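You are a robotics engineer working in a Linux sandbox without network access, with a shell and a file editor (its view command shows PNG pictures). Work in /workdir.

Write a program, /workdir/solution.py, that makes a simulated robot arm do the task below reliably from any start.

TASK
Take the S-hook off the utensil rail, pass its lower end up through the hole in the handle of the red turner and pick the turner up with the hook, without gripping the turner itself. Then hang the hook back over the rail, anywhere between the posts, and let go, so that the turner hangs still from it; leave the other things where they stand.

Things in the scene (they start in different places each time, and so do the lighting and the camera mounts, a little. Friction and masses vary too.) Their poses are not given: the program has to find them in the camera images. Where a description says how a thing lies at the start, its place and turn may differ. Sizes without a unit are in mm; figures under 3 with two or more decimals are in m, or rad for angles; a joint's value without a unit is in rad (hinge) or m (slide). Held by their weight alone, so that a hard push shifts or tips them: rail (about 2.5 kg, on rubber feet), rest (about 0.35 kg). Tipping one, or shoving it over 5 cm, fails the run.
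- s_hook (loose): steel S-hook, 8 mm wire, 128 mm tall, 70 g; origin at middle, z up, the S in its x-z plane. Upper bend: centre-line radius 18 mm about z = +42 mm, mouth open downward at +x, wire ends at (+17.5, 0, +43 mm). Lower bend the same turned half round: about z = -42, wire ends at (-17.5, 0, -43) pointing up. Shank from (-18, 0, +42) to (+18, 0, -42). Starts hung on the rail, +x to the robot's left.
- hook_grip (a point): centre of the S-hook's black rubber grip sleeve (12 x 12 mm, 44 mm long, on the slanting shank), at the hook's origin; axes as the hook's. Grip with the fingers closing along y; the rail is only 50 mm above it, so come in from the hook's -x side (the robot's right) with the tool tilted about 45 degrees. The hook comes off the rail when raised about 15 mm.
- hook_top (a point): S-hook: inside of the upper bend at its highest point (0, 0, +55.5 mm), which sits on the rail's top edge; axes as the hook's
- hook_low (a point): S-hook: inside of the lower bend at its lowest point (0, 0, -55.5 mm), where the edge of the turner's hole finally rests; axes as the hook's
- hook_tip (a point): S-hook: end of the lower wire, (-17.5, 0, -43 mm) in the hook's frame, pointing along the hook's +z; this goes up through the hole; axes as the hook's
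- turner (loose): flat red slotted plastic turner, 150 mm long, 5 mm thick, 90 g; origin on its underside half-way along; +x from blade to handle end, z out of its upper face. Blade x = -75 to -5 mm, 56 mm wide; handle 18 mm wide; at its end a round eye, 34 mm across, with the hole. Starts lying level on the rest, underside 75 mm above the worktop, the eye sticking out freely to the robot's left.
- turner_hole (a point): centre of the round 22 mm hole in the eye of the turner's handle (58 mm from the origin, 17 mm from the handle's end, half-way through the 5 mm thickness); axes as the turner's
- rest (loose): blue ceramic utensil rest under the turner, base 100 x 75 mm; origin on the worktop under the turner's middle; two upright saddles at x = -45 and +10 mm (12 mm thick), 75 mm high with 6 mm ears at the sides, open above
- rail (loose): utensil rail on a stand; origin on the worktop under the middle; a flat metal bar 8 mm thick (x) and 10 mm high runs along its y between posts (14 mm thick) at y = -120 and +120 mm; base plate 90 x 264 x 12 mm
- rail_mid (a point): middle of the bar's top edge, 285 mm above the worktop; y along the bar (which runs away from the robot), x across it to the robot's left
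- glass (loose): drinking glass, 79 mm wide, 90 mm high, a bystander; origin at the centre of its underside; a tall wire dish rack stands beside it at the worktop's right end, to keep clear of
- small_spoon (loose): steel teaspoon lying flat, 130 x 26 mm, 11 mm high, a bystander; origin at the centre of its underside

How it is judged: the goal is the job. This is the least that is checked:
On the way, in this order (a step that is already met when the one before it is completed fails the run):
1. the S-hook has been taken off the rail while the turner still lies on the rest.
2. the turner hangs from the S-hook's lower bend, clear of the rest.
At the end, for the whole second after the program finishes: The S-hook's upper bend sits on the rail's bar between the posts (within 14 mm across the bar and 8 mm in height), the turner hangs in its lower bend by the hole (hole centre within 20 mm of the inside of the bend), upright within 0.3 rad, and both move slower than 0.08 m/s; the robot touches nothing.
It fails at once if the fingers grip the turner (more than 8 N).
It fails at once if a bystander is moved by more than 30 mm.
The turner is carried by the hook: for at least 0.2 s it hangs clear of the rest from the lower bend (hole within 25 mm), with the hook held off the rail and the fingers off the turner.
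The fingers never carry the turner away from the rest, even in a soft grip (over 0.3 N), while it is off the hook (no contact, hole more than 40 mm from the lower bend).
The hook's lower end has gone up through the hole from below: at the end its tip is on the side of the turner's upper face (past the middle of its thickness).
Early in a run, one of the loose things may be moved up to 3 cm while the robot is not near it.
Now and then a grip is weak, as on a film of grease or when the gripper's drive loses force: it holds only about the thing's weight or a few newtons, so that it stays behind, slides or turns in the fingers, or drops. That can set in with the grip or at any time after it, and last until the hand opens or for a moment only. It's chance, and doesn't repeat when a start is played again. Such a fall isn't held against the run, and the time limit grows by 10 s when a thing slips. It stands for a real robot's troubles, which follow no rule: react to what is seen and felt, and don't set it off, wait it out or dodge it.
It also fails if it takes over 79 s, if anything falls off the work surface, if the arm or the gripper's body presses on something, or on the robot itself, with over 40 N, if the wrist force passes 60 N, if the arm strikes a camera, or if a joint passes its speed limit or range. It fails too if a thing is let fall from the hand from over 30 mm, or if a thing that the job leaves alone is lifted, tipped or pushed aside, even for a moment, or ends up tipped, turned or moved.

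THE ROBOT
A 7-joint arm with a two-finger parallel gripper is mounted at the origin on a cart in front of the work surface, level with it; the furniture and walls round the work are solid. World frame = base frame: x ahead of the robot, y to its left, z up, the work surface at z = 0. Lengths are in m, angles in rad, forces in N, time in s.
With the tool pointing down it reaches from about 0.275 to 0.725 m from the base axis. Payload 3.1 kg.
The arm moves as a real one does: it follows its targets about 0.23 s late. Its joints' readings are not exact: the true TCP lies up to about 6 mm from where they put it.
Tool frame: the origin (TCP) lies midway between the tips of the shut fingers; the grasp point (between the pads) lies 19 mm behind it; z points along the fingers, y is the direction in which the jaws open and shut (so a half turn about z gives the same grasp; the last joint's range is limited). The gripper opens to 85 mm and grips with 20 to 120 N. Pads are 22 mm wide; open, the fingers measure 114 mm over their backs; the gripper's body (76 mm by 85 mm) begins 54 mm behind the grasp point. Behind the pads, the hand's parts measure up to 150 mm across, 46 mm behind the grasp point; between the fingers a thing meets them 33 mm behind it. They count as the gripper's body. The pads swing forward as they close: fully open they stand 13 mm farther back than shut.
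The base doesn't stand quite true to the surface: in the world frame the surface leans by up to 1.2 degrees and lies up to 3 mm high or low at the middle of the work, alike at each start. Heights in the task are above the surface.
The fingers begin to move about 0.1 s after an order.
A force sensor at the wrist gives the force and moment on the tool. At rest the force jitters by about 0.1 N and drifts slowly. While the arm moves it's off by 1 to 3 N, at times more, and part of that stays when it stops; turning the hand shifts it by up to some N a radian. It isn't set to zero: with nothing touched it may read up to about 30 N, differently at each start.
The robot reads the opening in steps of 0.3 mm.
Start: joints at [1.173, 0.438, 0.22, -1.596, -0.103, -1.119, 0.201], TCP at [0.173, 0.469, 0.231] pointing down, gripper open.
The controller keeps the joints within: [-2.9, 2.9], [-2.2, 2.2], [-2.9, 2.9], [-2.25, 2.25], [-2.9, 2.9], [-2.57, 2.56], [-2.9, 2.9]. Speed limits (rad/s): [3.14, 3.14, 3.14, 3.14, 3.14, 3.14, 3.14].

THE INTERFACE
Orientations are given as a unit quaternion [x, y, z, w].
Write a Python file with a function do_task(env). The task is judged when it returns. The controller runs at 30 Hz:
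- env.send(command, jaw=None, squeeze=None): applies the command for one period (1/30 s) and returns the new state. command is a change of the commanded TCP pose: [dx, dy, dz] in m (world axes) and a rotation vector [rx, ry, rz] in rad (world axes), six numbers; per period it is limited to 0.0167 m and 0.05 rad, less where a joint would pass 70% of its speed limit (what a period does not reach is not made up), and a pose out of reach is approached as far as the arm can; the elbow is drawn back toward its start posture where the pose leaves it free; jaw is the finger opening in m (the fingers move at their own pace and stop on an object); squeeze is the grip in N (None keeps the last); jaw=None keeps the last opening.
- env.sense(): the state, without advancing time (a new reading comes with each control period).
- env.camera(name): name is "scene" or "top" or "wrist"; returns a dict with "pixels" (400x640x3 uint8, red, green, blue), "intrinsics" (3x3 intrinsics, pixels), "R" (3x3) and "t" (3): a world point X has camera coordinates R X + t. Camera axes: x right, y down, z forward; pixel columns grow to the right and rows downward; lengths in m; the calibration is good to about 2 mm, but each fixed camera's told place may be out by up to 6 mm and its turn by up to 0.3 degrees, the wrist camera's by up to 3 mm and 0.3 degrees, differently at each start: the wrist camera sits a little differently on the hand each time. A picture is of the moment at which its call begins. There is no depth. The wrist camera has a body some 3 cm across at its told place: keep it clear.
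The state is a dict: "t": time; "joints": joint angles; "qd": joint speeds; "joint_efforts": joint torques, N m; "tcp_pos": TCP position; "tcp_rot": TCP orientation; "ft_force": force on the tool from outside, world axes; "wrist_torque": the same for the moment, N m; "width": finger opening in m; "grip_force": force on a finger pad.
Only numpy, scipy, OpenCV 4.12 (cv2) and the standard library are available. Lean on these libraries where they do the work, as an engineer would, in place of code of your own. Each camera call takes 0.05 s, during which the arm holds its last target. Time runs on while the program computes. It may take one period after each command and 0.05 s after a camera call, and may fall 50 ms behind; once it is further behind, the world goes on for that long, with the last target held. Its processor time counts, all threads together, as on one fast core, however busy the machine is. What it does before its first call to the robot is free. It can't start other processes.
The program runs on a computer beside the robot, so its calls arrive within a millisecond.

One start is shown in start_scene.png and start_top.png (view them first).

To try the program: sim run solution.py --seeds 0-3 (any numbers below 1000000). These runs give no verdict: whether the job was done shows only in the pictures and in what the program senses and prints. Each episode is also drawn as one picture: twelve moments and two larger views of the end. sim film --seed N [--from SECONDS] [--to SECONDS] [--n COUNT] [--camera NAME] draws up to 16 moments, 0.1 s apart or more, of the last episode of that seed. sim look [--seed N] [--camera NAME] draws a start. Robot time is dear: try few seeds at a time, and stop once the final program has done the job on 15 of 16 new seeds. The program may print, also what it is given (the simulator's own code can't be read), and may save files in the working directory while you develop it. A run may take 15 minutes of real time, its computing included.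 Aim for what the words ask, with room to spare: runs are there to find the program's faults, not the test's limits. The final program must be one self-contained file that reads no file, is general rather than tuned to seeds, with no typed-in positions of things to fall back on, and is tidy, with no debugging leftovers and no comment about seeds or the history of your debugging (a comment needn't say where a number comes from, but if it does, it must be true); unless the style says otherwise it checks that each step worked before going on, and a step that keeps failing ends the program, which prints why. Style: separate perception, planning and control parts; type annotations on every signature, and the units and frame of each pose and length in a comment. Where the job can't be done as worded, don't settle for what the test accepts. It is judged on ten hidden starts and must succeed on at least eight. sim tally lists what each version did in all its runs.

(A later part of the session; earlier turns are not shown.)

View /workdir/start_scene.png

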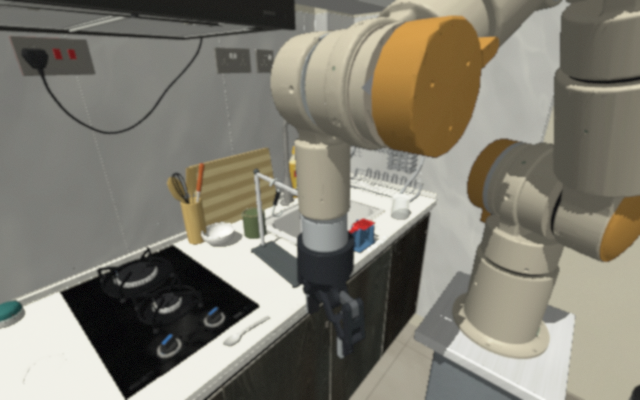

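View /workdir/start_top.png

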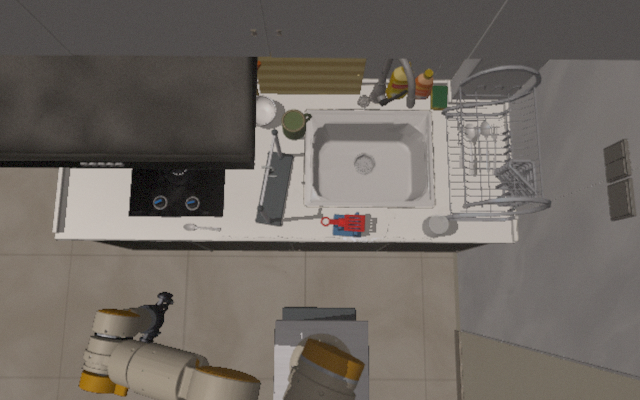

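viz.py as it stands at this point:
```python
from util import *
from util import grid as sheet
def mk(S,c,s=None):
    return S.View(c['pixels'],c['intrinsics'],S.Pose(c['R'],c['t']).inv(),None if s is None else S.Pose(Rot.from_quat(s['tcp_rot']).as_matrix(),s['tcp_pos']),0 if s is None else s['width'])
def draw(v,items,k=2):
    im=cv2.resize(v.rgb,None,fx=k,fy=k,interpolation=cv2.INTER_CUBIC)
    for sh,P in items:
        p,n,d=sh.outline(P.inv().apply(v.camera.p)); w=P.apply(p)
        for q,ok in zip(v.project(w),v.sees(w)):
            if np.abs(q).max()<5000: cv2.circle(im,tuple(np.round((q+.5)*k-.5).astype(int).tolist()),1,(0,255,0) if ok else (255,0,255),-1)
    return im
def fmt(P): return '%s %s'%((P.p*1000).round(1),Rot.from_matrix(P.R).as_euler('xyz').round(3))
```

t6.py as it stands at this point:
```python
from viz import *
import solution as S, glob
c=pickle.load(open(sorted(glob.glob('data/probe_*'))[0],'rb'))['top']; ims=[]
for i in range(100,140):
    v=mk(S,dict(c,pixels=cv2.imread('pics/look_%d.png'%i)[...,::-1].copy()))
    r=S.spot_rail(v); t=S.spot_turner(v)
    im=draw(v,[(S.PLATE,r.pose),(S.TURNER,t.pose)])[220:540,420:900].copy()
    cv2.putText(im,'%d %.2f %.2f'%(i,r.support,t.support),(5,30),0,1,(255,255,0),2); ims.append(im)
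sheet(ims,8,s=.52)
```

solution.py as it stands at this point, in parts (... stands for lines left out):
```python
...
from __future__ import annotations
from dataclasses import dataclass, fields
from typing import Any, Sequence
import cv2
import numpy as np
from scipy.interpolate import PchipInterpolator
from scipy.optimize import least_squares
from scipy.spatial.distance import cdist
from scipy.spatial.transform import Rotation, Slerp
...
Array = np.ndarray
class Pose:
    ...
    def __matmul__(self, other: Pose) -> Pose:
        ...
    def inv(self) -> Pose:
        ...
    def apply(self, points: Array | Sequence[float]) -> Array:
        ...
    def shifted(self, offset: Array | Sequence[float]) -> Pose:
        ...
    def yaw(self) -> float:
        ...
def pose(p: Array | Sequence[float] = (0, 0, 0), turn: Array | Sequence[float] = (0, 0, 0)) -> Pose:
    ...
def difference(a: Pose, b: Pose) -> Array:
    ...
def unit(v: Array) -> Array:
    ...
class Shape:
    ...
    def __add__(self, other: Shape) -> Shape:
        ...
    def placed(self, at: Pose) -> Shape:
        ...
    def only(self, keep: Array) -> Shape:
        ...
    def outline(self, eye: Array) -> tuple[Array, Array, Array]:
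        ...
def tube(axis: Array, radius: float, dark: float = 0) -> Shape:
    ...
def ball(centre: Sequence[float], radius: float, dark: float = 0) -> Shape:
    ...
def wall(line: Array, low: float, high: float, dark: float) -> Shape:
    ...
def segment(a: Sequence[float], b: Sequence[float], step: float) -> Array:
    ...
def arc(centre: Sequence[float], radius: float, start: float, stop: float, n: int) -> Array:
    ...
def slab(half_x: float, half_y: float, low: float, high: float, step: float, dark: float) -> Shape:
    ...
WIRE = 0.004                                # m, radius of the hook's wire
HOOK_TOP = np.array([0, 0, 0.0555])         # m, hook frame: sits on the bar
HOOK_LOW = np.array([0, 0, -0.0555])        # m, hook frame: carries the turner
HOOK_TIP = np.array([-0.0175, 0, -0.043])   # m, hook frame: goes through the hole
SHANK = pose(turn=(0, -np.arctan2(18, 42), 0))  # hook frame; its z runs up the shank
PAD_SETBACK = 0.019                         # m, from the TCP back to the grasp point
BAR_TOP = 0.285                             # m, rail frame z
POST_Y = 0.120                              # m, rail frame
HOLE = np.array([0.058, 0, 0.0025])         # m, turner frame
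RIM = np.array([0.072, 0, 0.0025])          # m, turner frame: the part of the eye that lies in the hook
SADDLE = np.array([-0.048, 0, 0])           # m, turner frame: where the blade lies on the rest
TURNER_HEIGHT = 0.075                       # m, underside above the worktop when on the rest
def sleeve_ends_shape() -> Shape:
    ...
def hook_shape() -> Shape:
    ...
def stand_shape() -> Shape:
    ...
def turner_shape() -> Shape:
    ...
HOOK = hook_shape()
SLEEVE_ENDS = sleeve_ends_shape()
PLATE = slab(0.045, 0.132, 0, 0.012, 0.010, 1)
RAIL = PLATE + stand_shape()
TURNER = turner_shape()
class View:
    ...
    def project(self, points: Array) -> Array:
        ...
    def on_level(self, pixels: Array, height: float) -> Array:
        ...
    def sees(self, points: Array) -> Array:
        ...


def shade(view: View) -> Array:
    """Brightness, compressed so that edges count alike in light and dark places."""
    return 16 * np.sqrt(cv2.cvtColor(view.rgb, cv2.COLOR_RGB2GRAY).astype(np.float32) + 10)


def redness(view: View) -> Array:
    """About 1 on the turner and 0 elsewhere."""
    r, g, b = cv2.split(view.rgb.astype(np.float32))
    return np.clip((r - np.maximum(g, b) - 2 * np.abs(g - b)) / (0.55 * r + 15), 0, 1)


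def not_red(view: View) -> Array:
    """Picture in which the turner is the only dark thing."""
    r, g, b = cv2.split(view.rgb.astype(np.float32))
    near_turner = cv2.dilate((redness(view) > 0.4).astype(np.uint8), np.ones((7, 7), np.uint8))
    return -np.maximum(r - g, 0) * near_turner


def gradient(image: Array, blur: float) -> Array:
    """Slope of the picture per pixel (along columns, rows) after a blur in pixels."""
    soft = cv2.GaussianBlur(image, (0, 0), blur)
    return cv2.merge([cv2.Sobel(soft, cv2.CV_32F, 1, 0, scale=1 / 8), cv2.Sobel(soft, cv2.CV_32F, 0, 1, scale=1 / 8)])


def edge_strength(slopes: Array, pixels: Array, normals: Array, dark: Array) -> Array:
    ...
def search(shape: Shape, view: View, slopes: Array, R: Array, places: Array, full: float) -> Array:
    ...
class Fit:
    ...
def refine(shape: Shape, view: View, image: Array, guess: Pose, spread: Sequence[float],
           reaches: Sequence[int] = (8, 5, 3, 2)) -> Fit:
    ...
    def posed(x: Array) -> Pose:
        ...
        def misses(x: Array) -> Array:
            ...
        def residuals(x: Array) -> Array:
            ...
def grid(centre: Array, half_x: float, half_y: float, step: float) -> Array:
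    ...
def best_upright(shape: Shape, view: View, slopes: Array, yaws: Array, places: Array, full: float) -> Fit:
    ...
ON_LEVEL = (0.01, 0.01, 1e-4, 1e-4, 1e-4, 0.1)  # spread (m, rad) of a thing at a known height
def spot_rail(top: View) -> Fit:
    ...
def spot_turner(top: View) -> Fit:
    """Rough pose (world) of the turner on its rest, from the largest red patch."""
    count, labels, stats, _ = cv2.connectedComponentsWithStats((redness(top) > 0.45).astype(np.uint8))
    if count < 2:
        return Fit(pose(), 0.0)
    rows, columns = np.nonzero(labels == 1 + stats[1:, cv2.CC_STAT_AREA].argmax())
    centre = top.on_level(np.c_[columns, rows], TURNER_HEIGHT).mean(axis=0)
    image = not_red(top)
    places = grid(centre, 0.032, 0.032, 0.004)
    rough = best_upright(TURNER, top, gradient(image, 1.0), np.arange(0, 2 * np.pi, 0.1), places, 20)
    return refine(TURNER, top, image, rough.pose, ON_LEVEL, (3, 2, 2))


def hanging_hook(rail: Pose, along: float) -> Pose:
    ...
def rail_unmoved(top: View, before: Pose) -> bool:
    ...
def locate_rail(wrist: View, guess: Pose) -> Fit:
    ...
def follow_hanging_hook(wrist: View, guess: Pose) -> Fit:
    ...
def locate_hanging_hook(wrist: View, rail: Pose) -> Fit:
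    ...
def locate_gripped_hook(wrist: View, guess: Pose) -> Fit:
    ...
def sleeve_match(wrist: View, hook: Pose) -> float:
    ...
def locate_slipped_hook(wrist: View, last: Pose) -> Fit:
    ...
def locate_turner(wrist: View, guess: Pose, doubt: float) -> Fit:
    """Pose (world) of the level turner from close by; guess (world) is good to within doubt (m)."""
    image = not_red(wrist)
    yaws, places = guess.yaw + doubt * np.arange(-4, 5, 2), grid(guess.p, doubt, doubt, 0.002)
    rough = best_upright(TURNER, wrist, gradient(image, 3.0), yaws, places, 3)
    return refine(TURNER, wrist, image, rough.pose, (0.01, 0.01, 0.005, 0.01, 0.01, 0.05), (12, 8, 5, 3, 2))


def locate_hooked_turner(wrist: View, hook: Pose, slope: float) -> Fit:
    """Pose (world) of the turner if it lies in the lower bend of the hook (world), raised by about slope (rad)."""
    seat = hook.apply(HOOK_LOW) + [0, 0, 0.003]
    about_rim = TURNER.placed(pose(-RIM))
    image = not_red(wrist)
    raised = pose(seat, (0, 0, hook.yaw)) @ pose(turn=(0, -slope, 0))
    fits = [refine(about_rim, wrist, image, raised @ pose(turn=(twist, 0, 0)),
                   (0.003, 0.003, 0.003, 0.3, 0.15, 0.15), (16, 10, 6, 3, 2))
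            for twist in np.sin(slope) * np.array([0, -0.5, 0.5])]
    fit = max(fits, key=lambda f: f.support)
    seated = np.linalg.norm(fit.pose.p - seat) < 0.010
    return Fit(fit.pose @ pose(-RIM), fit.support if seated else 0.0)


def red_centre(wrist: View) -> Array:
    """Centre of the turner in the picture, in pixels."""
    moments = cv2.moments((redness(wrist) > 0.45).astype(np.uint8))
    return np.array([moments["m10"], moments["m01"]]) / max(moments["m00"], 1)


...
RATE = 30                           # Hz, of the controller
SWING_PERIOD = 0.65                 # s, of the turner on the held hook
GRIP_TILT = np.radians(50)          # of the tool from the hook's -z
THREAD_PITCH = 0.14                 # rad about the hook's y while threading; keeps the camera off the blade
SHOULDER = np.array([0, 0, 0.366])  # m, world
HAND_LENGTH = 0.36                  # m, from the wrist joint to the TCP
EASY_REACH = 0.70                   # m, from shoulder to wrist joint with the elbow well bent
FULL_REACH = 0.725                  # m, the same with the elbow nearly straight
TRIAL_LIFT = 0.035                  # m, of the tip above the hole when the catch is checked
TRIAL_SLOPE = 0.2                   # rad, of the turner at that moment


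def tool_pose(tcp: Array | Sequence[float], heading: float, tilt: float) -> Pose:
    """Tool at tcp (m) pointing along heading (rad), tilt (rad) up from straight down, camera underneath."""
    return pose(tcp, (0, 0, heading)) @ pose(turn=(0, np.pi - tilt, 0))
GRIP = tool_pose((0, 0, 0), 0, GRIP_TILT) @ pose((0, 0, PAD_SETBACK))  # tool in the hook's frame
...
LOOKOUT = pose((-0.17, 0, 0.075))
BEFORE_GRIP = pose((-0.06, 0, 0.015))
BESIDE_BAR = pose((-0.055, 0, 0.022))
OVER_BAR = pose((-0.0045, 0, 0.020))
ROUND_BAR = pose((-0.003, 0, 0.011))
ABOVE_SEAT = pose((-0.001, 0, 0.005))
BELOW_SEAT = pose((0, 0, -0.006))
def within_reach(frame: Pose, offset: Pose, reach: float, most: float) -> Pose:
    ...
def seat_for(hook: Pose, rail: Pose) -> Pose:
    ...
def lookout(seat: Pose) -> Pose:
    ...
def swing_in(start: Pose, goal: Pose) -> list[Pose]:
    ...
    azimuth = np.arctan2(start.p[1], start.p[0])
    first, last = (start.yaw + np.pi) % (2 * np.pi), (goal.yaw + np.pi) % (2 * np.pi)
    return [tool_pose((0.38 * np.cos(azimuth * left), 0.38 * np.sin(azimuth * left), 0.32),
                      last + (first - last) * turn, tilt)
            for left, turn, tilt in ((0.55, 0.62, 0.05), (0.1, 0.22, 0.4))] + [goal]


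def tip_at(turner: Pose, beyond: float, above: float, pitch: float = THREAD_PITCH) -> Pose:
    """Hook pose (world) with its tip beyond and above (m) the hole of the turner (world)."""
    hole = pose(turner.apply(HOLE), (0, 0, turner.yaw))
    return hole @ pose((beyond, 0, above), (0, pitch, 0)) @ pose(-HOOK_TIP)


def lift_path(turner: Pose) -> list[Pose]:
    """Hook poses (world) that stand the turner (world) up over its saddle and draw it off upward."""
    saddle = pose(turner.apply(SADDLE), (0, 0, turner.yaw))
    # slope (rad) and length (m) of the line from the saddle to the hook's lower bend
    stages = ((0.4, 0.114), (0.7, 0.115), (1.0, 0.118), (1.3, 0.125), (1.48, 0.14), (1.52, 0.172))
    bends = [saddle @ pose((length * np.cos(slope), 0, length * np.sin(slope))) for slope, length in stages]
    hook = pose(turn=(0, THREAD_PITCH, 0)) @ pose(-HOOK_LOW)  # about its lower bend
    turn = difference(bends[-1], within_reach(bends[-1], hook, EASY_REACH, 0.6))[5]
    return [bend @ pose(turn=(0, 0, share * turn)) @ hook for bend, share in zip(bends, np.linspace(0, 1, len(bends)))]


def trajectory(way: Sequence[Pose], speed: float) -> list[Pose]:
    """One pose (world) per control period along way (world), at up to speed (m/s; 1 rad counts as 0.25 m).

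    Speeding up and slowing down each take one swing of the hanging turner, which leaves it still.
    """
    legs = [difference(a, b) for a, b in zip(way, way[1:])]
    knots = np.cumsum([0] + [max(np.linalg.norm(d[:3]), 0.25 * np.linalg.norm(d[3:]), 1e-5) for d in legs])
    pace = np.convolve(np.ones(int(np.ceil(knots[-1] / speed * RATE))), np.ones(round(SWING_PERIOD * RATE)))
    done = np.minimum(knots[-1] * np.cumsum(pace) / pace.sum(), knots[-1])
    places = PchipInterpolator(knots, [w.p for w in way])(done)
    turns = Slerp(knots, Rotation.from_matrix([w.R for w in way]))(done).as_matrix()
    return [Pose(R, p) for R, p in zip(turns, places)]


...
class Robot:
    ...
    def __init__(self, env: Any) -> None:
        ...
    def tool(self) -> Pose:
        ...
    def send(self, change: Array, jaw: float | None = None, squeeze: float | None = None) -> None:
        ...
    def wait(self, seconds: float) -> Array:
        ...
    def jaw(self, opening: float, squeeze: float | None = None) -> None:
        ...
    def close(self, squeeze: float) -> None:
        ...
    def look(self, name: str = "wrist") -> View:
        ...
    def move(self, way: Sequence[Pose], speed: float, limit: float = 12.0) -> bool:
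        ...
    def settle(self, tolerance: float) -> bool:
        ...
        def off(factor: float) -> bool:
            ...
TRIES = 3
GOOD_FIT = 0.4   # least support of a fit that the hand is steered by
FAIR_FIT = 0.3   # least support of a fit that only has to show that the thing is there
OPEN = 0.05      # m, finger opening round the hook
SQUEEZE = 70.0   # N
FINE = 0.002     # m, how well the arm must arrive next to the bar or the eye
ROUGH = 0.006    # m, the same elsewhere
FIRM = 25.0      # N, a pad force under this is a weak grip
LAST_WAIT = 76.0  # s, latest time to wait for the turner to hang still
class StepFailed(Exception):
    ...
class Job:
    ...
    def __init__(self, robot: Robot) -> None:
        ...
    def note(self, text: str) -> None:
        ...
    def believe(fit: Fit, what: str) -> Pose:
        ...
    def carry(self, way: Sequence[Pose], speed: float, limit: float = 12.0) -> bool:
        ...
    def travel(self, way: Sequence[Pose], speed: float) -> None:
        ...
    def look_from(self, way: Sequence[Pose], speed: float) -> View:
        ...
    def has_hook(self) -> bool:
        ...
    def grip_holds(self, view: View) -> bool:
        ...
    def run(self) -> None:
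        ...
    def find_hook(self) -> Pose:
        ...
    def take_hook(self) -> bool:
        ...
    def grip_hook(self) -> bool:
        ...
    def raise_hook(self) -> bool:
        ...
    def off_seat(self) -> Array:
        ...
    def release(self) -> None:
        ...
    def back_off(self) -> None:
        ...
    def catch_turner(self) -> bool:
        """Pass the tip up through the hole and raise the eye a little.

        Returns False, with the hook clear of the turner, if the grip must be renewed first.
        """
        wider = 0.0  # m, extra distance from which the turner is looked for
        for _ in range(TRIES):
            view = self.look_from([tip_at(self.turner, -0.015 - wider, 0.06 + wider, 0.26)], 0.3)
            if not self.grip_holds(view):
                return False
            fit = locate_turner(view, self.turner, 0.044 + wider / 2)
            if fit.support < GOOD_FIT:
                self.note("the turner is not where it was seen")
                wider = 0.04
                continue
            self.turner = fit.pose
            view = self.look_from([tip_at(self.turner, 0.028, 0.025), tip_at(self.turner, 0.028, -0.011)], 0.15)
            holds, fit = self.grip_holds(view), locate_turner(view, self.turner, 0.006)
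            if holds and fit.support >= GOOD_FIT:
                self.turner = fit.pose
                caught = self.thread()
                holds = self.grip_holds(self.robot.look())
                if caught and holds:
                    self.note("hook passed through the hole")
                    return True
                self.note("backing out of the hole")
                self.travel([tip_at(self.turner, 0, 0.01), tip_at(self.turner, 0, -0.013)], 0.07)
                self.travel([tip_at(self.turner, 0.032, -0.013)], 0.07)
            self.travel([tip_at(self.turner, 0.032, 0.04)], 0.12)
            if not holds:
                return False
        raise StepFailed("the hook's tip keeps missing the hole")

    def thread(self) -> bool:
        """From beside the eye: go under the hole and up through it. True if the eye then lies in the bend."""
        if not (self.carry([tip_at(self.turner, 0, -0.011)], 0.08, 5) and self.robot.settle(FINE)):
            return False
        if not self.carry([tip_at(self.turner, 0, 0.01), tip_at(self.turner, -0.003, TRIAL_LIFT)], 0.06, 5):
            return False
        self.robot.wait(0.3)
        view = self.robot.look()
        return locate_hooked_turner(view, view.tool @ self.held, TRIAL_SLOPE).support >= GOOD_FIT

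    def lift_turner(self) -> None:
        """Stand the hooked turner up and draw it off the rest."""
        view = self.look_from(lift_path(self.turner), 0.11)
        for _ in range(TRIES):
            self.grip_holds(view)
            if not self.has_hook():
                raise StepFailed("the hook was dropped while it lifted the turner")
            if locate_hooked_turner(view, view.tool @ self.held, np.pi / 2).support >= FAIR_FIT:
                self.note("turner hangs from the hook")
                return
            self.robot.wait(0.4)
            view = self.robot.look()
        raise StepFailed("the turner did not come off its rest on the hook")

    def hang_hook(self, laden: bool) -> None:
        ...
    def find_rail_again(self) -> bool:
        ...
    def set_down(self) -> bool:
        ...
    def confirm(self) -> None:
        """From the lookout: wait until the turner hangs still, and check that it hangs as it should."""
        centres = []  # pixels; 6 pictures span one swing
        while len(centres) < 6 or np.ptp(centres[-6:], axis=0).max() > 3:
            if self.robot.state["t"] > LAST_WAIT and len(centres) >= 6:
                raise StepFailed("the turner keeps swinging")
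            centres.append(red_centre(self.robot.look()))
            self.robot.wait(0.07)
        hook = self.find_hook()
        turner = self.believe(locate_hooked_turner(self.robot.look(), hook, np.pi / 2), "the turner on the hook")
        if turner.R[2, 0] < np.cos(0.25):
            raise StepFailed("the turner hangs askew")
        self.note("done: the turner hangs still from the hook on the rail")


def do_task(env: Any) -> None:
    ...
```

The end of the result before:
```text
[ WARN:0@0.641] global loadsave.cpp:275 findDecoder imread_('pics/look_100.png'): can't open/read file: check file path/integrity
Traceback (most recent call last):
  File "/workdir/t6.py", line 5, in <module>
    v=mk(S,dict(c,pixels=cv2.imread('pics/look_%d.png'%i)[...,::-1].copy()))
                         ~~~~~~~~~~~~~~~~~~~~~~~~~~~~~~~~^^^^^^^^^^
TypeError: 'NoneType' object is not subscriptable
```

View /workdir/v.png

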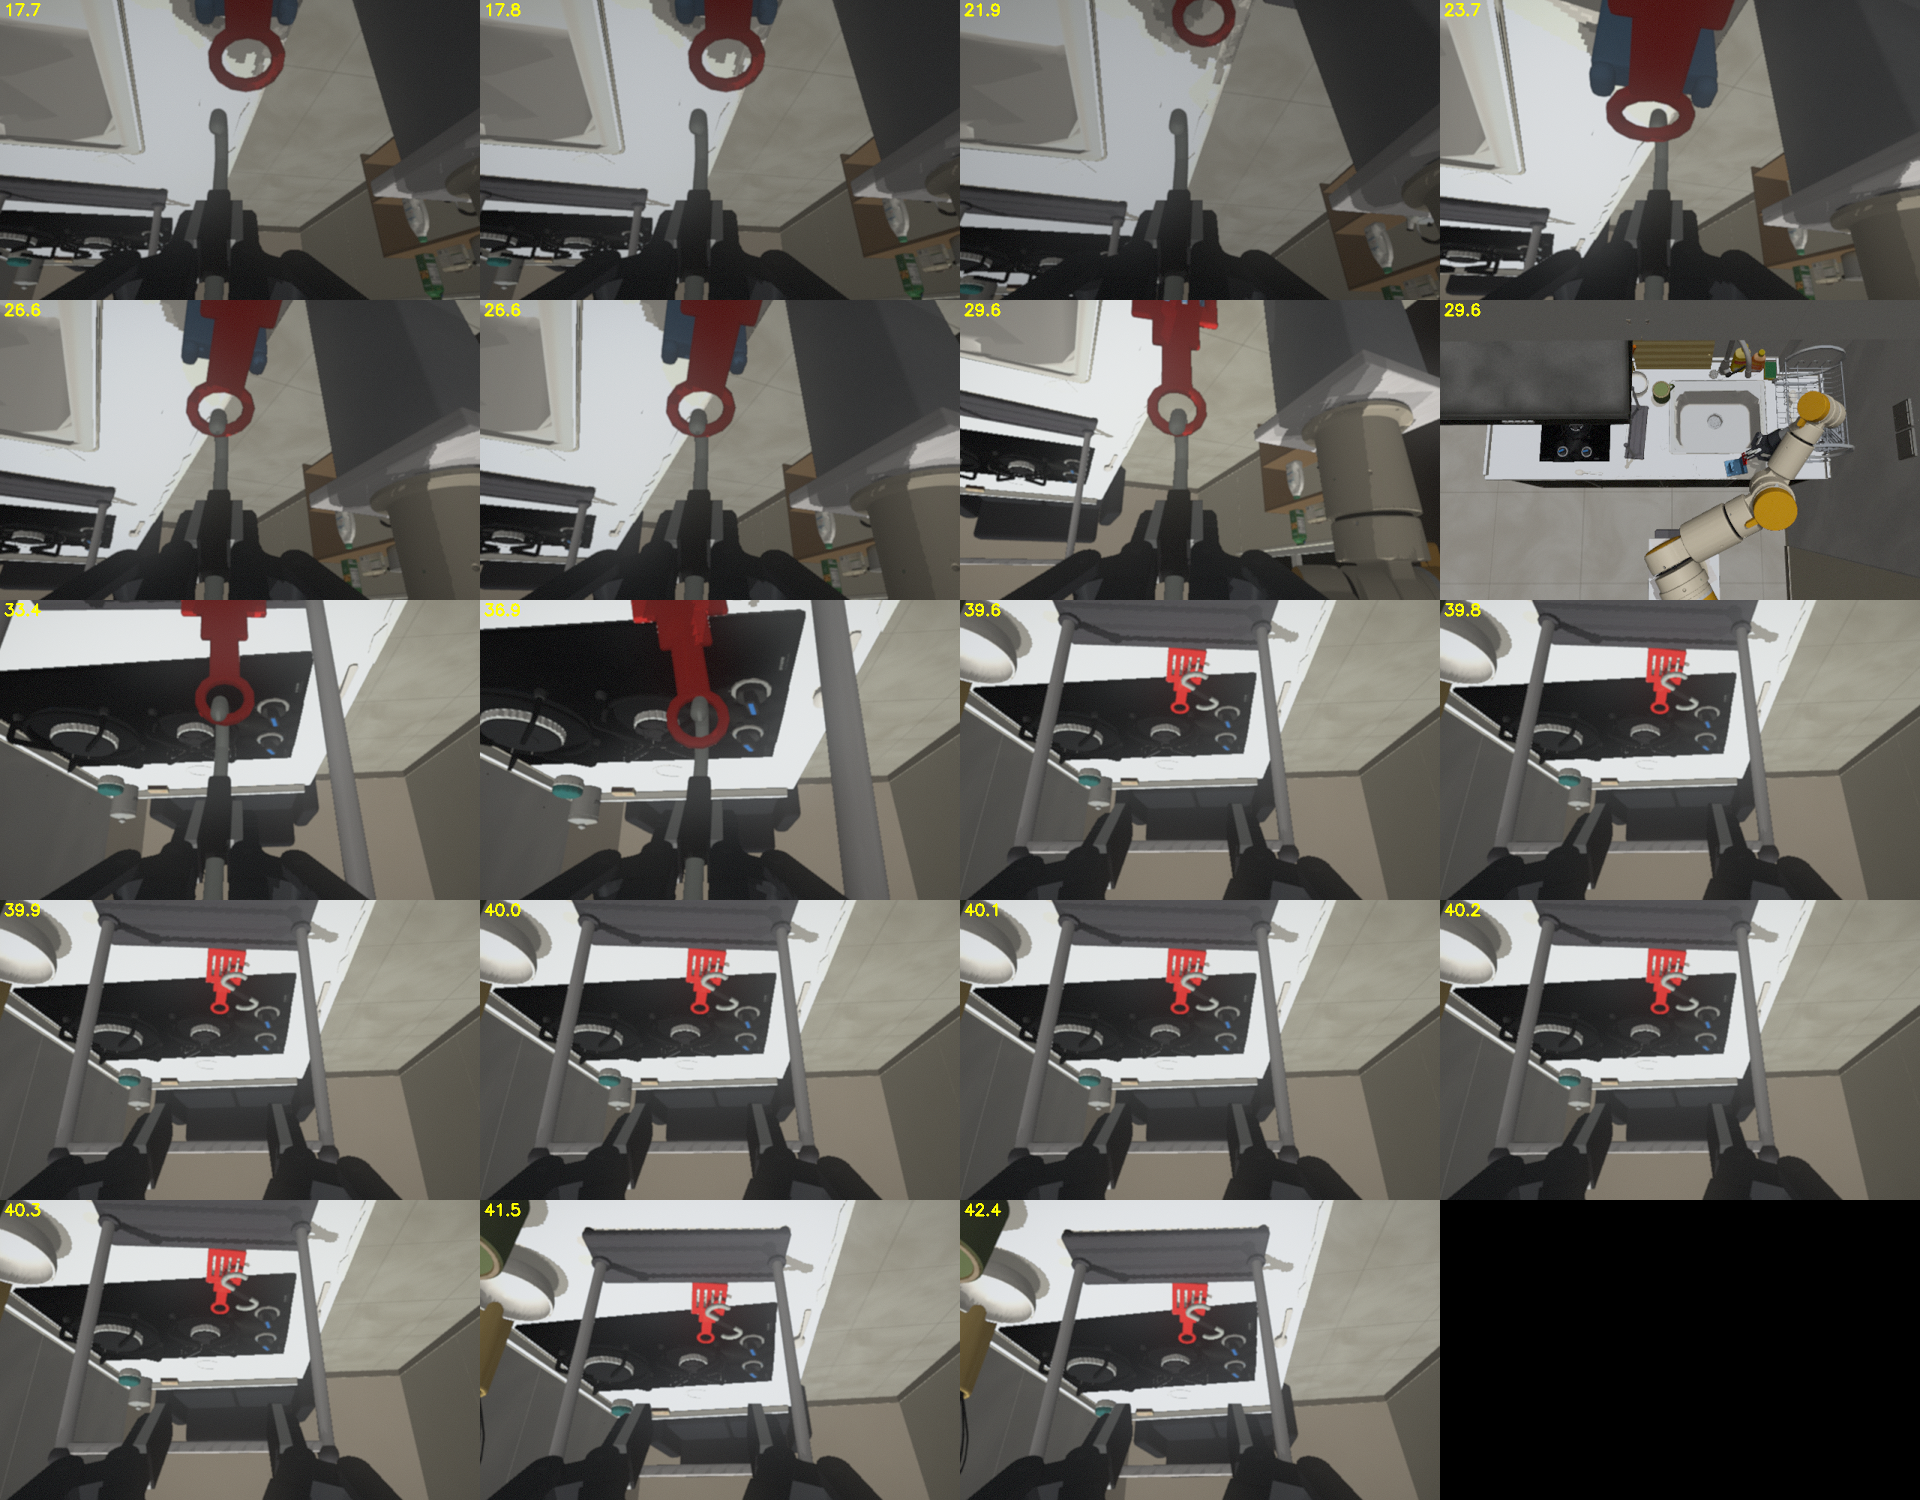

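```bash
cd /workdir; ls pics | grep look | tr '\n' ' '; sed -i "s/^for i in range(100,140):/for i in sorted(int(f[10:-4]) for f in glob.glob('pics\/look_*.png'))[4:]:/" t6.py; python3 t6.py
```

View /workdir/v.png

```text
look_1.png look_10.png look_11.png look_12.png look_13.png look_14.png look_15.png look_16.png look_17.png look_18.png look_19.png look_2.png look_20.png look_21.png look_22.png look_23.png look_24.png look_25.png look_26.png look_27.png look_28.png look_29.png look_3.png look_30.png look_31.png look_32.png look_33.png look_34.png look_35.png look_36.png look_37.png look_38.png look_39.png look_4.png look_40.png look_41.png look_42.png look_43.png look_44.png look_5.png look_6.png look_7.png look_8.png look_9.png
```

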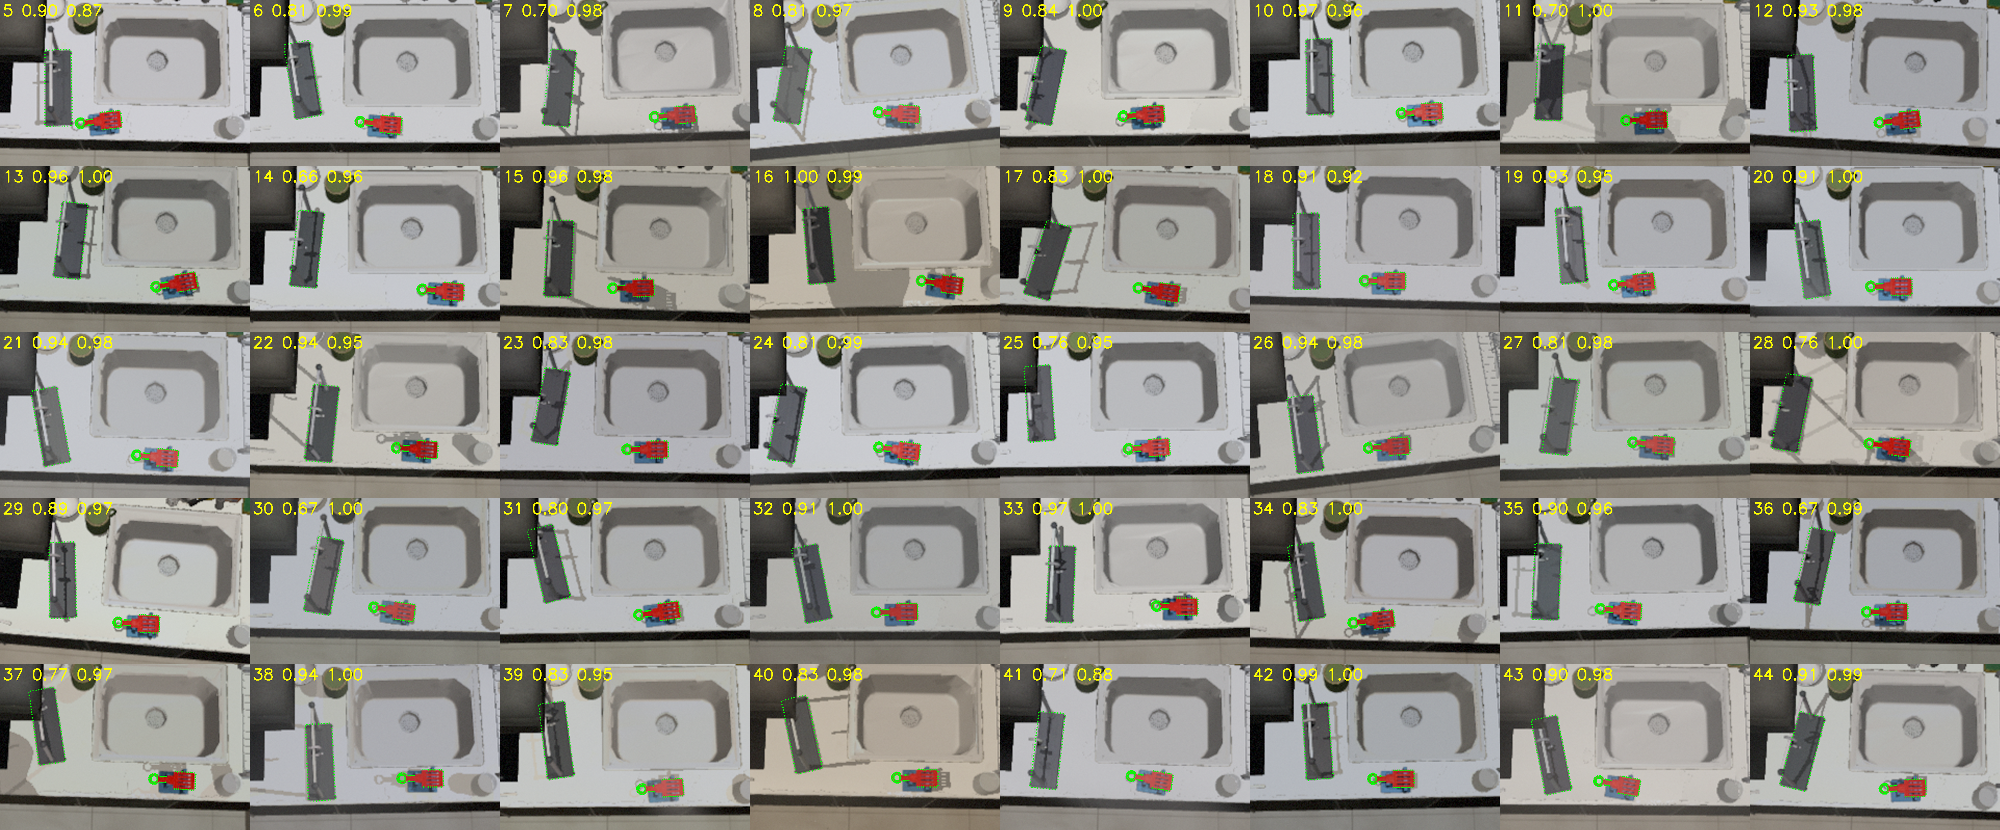

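```bash
cd /workdir; cat > t7.py <<'E'
from viz import *
import solution as S, glob
c=pickle.load(open(sorted(glob.glob('data/probe_*'))[0],'rb'))['top']; out=[]
for i in range(5,45):
    v=mk(S,dict(c,pixels=cv2.imread('pics/look_%d.png'%i)[...,::-1].copy()))
    r=S.spot_rail(v).pose; t=S.spot_turner(v).pose
    P=r.inv().apply(S.tip_at(t,.028,-.011).apply(S.HOOK.point)); cl=np.hypot(P[:,0],np.abs(P[:,1])-.12).min()-.011
    u=v.project(t.apply([[.005,0,.005]]))[0].astype(int)
    out.append((round(cl*1000),i,r.inv().apply(t.apply(S.HOLE)).round(3).tolist(),S.redness(v)[u[1],u[0]].round(2),v.rgb[u[1],u[0]].tolist()))
for o in sorted(out)[:5]+sorted(out,key=lambda o:o[3])[:4]: print(o)
E
python3 t7.py; for s in 100 101 102 103; do p=$(sim look --seed $s --camera top | cut -d' ' -f2); python3 -c "
import cv2,numpy as np
a=cv2.imread('$p').astype(int)
print($s,min((np.abs(a-cv2.imread('pics/look_%d.png'%i)).mean(),i) for i in range(5,45)))"; done
```

```text
(9, 5, [-0.079, 0.134, 0.078], np.float32(1.0), [205, 52, 44])
(59, 19, [-0.132, 0.161, 0.077], np.float32(0.53), [190, 97, 82])
(62, 43, [-0.141, 0.134, 0.078], np.float32(0.86), [202, 82, 76])
(69, 34, [-0.136, 0.177, 0.077], np.float32(1.0), [177, 38, 32])
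(95, 20, [-0.18, 0.134, 0.077], np.float32(1.0), [192, 59, 55])
(59, 19, [-0.132, 0.161, 0.077], np.float32(0.53), [190, 97, 82])
(186, 10, [-0.27, 0.147, 0.077], np.float32(0.6), [202, 106, 96])
(182, 21, [-0.263, 0.166, 0.077], np.float32(0.64), [198, 101, 92])
(246, 24, [-0.321, 0.045, 0.078], np.float32(0.7), [204, 103, 97])
100 (np.float64(0.0), 8)
101 (np.float64(0.0), 5)
102 (np.float64(0.0), 7)
103 (np.float64(0.0), 6)
```

```bash
cd /workdir; python3 - <<'E'
import re
s=open('p1.py').read()
def rep(a,b):
    global s
    assert s.count(a)==1,a
    s=s.replace(a,b)
def between(a,b,new):
    global s
    i=s.index(a); j=s.index(b,i); s=s[:i]+new+s[j:]
between("def redness","def gradient",'''def red_mask(view: View) -> Array:
    """1 on the red turner and 0 elsewhere, orange and brown things included."""
    r, g, b = cv2.split(view.rgb.astype(np.float32))
    return (r - np.maximum(g, b) - 1.5 * np.abs(g - b) > 0.2 * r + 6).astype(np.uint8)


def not_red(view: View) -> Array:
    """Picture in which the turner is the only dark thing."""
    r, g, _ = cv2.split(view.rgb.astype(np.float32))
    return -np.maximum(r - g, 0) * cv2.dilate(red_mask(view), np.ones((7, 7), np.uint8))


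''')
rep("(redness(top) > 0.45).astype(np.uint8)","red_mask(top)")
open('p1.py','w').write(s)
s=open('p2.py').read()
rep("(redness(wrist) > 0.45).astype(np.uint8)","red_mask(wrist)")
rep('''def locate_hooked_turner(wrist: View, hook: Pose, slope: float) -> Fit:
    """Pose (world) of the turner if it lies in the lower bend of the hook (world), raised by about slope (rad)."""''','''def locate_hooked_turner(wrist: View, hook: Pose, heading: float, slope: float) -> Fit:
    """Pose (world) of the turner, with no support unless its eye lies in the lower bend of the hook (world).

    heading and slope (rad, world) tell about where its handle points.
    """''')
rep("pose(seat, (0, 0, hook.yaw))","pose(seat, (0, 0, heading))")
rep('''def red_centre''','''def locate_hanging_turner(wrist: View, hook: Pose) -> Fit:
    """Pose (world) of the turner hanging freely from the hook (world)."""
    return locate_hooked_turner(wrist, hook, hook.yaw, np.pi / 2)


def red_centre''')
rep("view.tool @ self.held, TRIAL_SLOPE)","view.tool @ self.held, self.turner.yaw, TRIAL_SLOPE)")
rep("locate_hooked_turner(view, view.tool @ self.held, np.pi / 2)","locate_hanging_turner(view, view.tool @ self.held)")
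rep("locate_hooked_turner(self.robot.look(), hook, np.pi / 2)","locate_hanging_turner(self.robot.look(), hook)")
between("def tip_at","    saddle = pose",'''def tip_at(hole: Pose, beyond: float, above: float, pitch: float = THREAD_PITCH) -> Pose:
    """Hook pose (world), pitched (rad), with its tip beyond and above (m) the frame hole (world)."""
    return hole @ pose((beyond, 0, above), (0, pitch, 0)) @ pose(-HOOK_TIP)


def hole_frame(turner: Pose, rail: Pose) -> Pose:
    """Upright frame (world) in the hole of the turner (world) from which the hook is threaded.

    Its x runs along the handle, or as near to that as keeps the hook off the posts of the rail (world).
    """
    def room(hole: Pose) -> float:
        wire = (rail.inv() @ tip_at(hole, BEYOND_EYE, 0)).apply(HOOK.point)
        return min(float(np.hypot(wire[:, 0], np.abs(wire[:, 1]) - POST_Y).min()), 0.035)

    turns = sorted(np.linspace(-0.6, 0.6, 25), key=abs)
    return max((pose(turner.apply(HOLE), (0, 0, turner.yaw + turn)) for turn in turns), key=room)


def lift_path(turner: Pose, heading: float) -> list[Pose]:
    """Hook poses (world) that stand the turner (world) up over its saddle and draw it off upward.

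    heading (rad, world) is the hook's at the start.
    """
''')
between("    turn = difference(bends[-1]","def trajectory",'''    last = difference(bends[-1], within_reach(bends[-1], hook, EASY_REACH, 0.6))[5]
    turns = np.linspace(heading - turner.yaw, last, len(bends))
    return [bend @ pose(turn=(0, 0, turn)) @ hook for bend, turn in zip(bends, turns)]


''')
rep("TRIAL_LIFT =","BEYOND_EYE = 0.028                  # m, of the tip from the hole's centre on its way down past the eye\nUNDER_EYE = -0.011                  # m, of the tip above the hole's centre as it passes under the eye\nTRIAL_LIFT =")
s=s.replace("tip_at(self.turner,","tip_at(self.hole,")
s=s.replace("self.hole, 0.028,","self.hole, BEYOND_EYE,").replace("-0.011)]","UNDER_EYE)]").replace("self.hole, 0.032,","self.hole, BEYOND_EYE,").replace("-0.013)]","UNDER_EYE)]")
rep("lift_path(self.turner)","lift_path(self.turner, self.hole.yaw)")
rep('''    def note(''','''    @property
    def hole(self) -> Pose:
        """Frame (world) from which the hook is threaded."""
        return hole_frame(self.turner, self.rail)

    def note(''')
open('p2.py','w').write(s)
E
cat p1.py p2.py > solution.py; cat solution.py rec.py > dbg.py; python3 t6.py && python3 - <<'E'
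from viz import *
import solution as S, glob,time
c=pickle.load(open(sorted(glob.glob('data/probe_*'))[0],'rb'))['top']; out=[]
for i in range(5,45):
    v=mk(S,dict(c,pixels=cv2.imread('pics/look_%d.png'%i)[...,::-1].copy()))
    r=S.spot_rail(v); t=S.spot_turner(v); t0=time.time(); h=S.hole_frame(t.pose,r.pose); out.append((round(t.support,2),round(h.yaw-t.pose.yaw,2)))
print(out,time.time()-t0)
E
sim run dbg.py --seeds 101 > a.log & sim run dbg.py --seeds 20-22 >b.log; wait; cat a.log b.log
```

```text
[(0.86, 0.3), (0.99, 0.0), (0.96, 0.0), (0.97, 0.0), (1.0, 0.0), (0.95, 0.0), (1.0, 0.0), (0.98, 0.0), (1.0, 0.0), (0.96, 0.0), (0.98, 0.0), (1.0, 0.0), (1.0, 0.0), (0.93, 0.0), (0.95, 0.0), (1.0, 0.0), (1.0, 0.0), (0.95, 0.0), (1.0, 0.0), (1.0, 0.0), (0.95, 0.0), (0.94, 0.0), (1.0, 0.0), (1.0, 0.0), (0.96, 0.0), (1.0, 0.0), (0.98, 0.0), (1.0, 0.0), (1.0, 0.0), (1.0, 0.0), (0.96, 0.0), (0.99, 0.0), (0.98, 0.0), (0.98, 0.0), (0.95, 0.0), (0.98, 0.0), (0.88, 0.0), (1.0, 0.0), (1.0, 0.0), (1.0, 0.0)] 0.0025725364685058594
seed 101: ran (43.54 s, 0.51 s of it while the program computed)
  peaks (forces smoothed over 0.04 s; joint_speed as a share of its limit): {'wrist_N': 7.39, 'joint_speed': 0.28}
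  printed:
     12.1 s  hook taken off the rail
     18.7 s  hook passed through the hole
     21.5 s  turner hangs from the hook
     28.2 s  hook put on the rail
     42.1 s  done: the turner hangs still from the hook on the rail
    KEY 1447792937 spra:0.91 sptu:0.92 lora:0.79 fohaho:0.79 fohaho:0.83 logrho:0.73 0.97 0.97 0.97 0.96 lotu:0.54 0.92 lotu:0.65 lohotu:0.67 0.93 0.95 lohotu:0.50 1.00 0.97 0.96 lora:0.76 fohaho:0.87 lohotu:0.86
seed 101 drawn, picture: /workdir/pics/film_38_101.png
1 run
seed 20: ran (46.68 s, 0.52 s of it while the program computed)
  peaks (forces smoothed over 0.04 s; joint_speed as a share of its limit): {'wrist_N': 10.11, 'joint_speed': 0.28}
  printed:
     12.3 s  hook taken off the rail
     21.0 s  hook passed through the hole
     23.8 s  turner hangs from the hook
     31.1 s  hook put on the rail
     45.3 s  done: the turner hangs still from the hook on the rail
    KEY 909746659 spra:0.56 sptu:0.98 lora:0.78 fohaho:0.83 fohaho:0.75 logrho:0.64 0.97 0.97 0.98 0.95 lotu:0.75 0.94 lotu:0.82 lohotu:0.77 0.95 0.97 lohotu:0.61 1.00 0.98 0.97 lora:0.76 fohaho:0.80 lohotu:0.92
seed 21: ran (48.85 s, 0.57 s of it while the program computed)
  peaks (forces smoothed over 0.04 s; joint_speed as a share of its limit): {'wrist_N': 10.58, 'joint_speed': 0.27}
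  printed:
     11.8 s  hook taken off the rail
     13.4 s  the grip has lost its force
     15.3 s  the grip has lost its force
     19.6 s  the grip has lost its force
     19.6 s  the hook has moved 3 mm in the fingers
     19.6 s  hook put on the rail
     28.3 s  hook taken off the rail
     34.9 s  hook passed through the hole
     37.7 s  turner hangs from the hook
     44.3 s  hook put on the rail
     47.4 s  done: the turner hangs still from the hook on the rail
    KEY 4199820319 spra:0.94 sptu:1.00 lora:0.72 fohaho:0.72 fohaho:0.74 logrho:0.68 0.93 0.93 0.92 0.89 1.00 0.90 0.14 loslho:0.71 0.92 lora:0.72 fohaho:0.69 fohaho:0.79 logrho:0.73 0.92 0.92 0.92 0.91 lotu:0.66 0.93 lotu:0.63 lohotu:0.65 0.92 0.94 lohotu:0.66 1.00 0.92 0.91 lora:0.69 fohaho:0.79 lohotu:0.86
seed 22: ran (47.38 s, 0.48 s of it while the program computed)
  peaks (forces smoothed over 0.04 s; joint_speed as a share of its limit): {'wrist_N': 9.68, 'joint_speed': 0.28}
  printed:
     12.3 s  hook taken off the rail
     20.6 s  hook passed through the hole
     23.5 s  turner hangs from the hook
     30.4 s  hook put on the rail
     46.0 s  done: the turner hangs still from the hook on the rail
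    KEY 2978181359 spra:0.77 sptu:0.99 lora:0.75 fohaho:0.69 fohaho:0.83 logrho:0.77 0.99 0.99 0.99 0.97 lotu:0.61 0.98 lotu:0.69 lohotu:0.60 0.97 0.98 lohotu:0.58 1.00 0.99 0.99 lora:0.70 fohaho:0.71 lohotu:0.80
seed 20 drawn, picture: /workdir/pics/film_41_20.png
seed 21 drawn, picture: /workdir/pics/film_41_21.png
seed 22 drawn, picture: /workdir/pics/film_41_22.png
3 run
```

```bash
cd /workdir; p=$(sim film --seed 22 --from 27.3 --to 28.8 --n 16 --camera wrist | cut -d' ' -f2); q=$(sim film --seed 22 --from 28.8 --to 30.3 --n 16 --camera wrist| cut -d' ' -f2);r=$(sim film --seed 22 --from 30.3 --to 31.8 --n 16 --camera wrist| cut -d' ' -f2); python3 - <<E
from viz import *
import solution as S
for p in ('$p','$q','$r'):
    im=cv2.imread(p)[...,::-1]; h,w=im.shape[0]//4,im.shape[1]//4; o=[]
    for k in range(16):
        t=im[k//4*h:(k//4+1)*h,k%4*w:(k%4+1)*w]; o.append((S.red_centre(S.View(t,0,0,0,0))*400/h).round(1).tolist())
    print(o)
log,sh,li=pickle.load(open('data/r2_2978181359.pkl','rb'))
print([S.red_centre(mk(S,c,s)).round(1).tolist() for n,s,c in sh if n=='wrist' and s['t']>32][:16]); print(li)
for s in [s for s in log if 29.6<s['t']<31.2][::2]: print(round(s['t'],2),(s['tcp_pos']*1000).round(1),Rot.from_quat(s['tcp_rot']).as_euler('xyz').round(3),s['ft_force'].round(1),round(s['width']*1000,1))
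E
cp $r v.png
```

View /workdir/v.png

```text
[[244.9, 74.0], [252.1, 75.2], [252.9, 73.0], [246.8, 70.4], [239.4, 70.4], [237.2, 70.8], [241.6, 73.6], [249.0, 74.6], [252.9, 72.4], [249.9, 70.1], [242.3, 70.1], [238.1, 71.0], [239.9, 73.7], [245.1, 74.3], [250.7, 72.6], [251.2, 70.6]]
[[251.2, 70.6], [246.7, 70.4], [240.8, 71.4], [238.3, 74.1], [242.0, 74.6], [248.1, 72.7], [251.0, 70.6], [248.9, 70.5], [243.5, 71.5], [239.3, 74.2], [239.9, 74.5], [244.8, 72.2], [249.8, 70.3], [250.7, 70.6], [246.3, 71.8], [240.5, 74.2]]
[[240.5, 74.2], [238.6, 74.8], [242.0, 72.2], [246.7, 70.5], [254.7, 69.2], [254.5, 70.5], [249.5, 72.7], [243.6, 76.5], [236.3, 77.1], [232.9, 75.6], [229.9, 72.6], [237.2, 71.1], [249.5, 73.8], [257.3, 78.3], [257.6, 80.7], [251.4, 95.4]]
[[304.8, 103.0], [300.4, 97.4], [299.7, 95.0], [303.2, 97.6], [308.6, 103.4], [312.0, 106.2], [311.8, 104.3], [307.8, 99.3], [303.2, 95.3], [301.1, 96.5], [302.1, 101.5], [305.8, 105.2], [309.8, 105.1], [310.4, 101.1], [308.3, 96.8], [303.9, 96.1]]
['spot_rail [645.9 234.1   0. ] [0.   0.   1.64] 0.77', 'spot_turner [480.7 -90.4  75. ] [ 0.   -0.    1.69] 0.99', 'locate_rail [647.3 233.3   1.1] [-0.02 -0.01  1.64] 0.75', 'follow_hanging_hook [639.6 234.8 232.2] [-0.02 -0.02  1.56] 0.69', 'follow_hanging_hook [639.2 234.9 233.9] [-0.   -0.02  1.53] 0.83', 'locate_gripped_hook [638.8 235.7 234.3] [-0.01 -0.01  1.64] 0.77', 'locate_turner [482.7 -85.8  69.9] [ 0.   -0.    1.69] 0.61', 'locate_turner [483.2 -88.2  73.7] [-0.   -0.01  1.7 ] 0.69', 'locate_hooked_turner [483.1 -84.1  74.3] [ 0.25 -0.23  1.68] 0.60', 'locate_hooked_turner [ 489.7 -129.4  174.4] [ 1.25 -1.07  1.37] 0.58', 'locate_rail [647.7 231.4   3. ] [-0.03 -0.    1.64] 0.70', 'follow_hanging_hook [640.7 235.2 231.9] [-0.02 -0.01  1.63] 0.71', 'locate_hooked_turner [643.9 238.  107.3] [ 1.25 -1.2   1.26] 0.80']
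29.62 [639.5 245.9 225.2] [-3.112  0.858 -1.477] [ -3.3 -11.5 -25.3] 10.7
29.68 [639.5 245.9 224.6] [-3.112  0.858 -1.477] [ -3.  -11.5 -25.6] 10.7
29.75 [639.5 246.  224. ] [-3.112  0.858 -1.477] [ -3.3 -11.2 -25.3] 10.7
29.82 [639.5 246.  223.3] [-3.112  0.858 -1.477] [ -3.4 -11.4 -25. ] 10.7
29.88 [639.5 246.1 222.6] [-3.112  0.858 -1.477] [ -3.5 -11.7 -25.1] 10.7
29.95 [639.5 246.1 221.8] [-3.112  0.858 -1.477] [ -3.5 -11.5 -24.6] 10.7
30.02 [639.6 246.3 221.5] [-3.112  0.859 -1.477] [ -4.  -12.4 -19.9] 10.7
30.08 [639.8 246.6 221.3] [-3.11   0.859 -1.475] [ -4.8 -13.  -16.1] 10.7
30.15 [639.9 246.8 221.3] [-3.11   0.86  -1.475] [ -5.  -13.4 -13.6] 10.7
30.22 [639.9 246.7 221.3] [-3.11   0.86  -1.475] [ -5.1 -13.3 -14.1] 10.7
30.28 [639.9 246.8 221.3] [-3.11   0.86  -1.475] [ -4.9 -13.2 -13.8] 10.7
30.35 [639.9 246.7 221.3] [-3.11   0.86  -1.475] [ -4.8 -12.9 -14.1] 10.7
30.47 [639.9 246.7 221.3] [-3.11   0.86  -1.475] [ -4.9 -13.1 -13.7] 10.7
30.53 [639.9 246.7 221.3] [-3.11   0.86  -1.475] [ -5.  -13.2 -13.8] 10.7
30.6 [639.5 246.6 220.4] [-3.112  0.859 -1.477] [ -3.8 -10.7 -23.2] 19.0
30.67 [639.7 246.4 220.5] [-3.111  0.859 -1.476] [ -3.6 -11.3 -23.1] 28.8
30.73 [639.8 246.5 220.7] [-3.111  0.859 -1.476] [ -3.5 -11.6 -22.9] 38.9
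30.8 [639.5 246.5 220.3] [-3.112  0.859 -1.477] [ -3.7 -11.3 -23.6] 48.7
30.87 [639.8 246.4 220.7] [-3.111  0.859 -1.476] [ -3.3 -11.2 -22.7] 49.9
30.93 [639.6 246.3 220.3] [-3.112  0.859 -1.477] [ -3.5 -11.3 -23.6] 49.9
31.0 [639.8 246.1 220.4] [-3.111  0.858 -1.477] [ -3.3 -11.3 -23.2] 49.9
31.07 [639.8 246.1 220.4] [-3.111  0.858 -1.477] [ -2.8 -11.4 -23.5] 49.9
31.13 [639.7 246.2 220.3] [-3.112  0.858 -1.477] [ -3.2 -11.1 -23.5] 49.9
```

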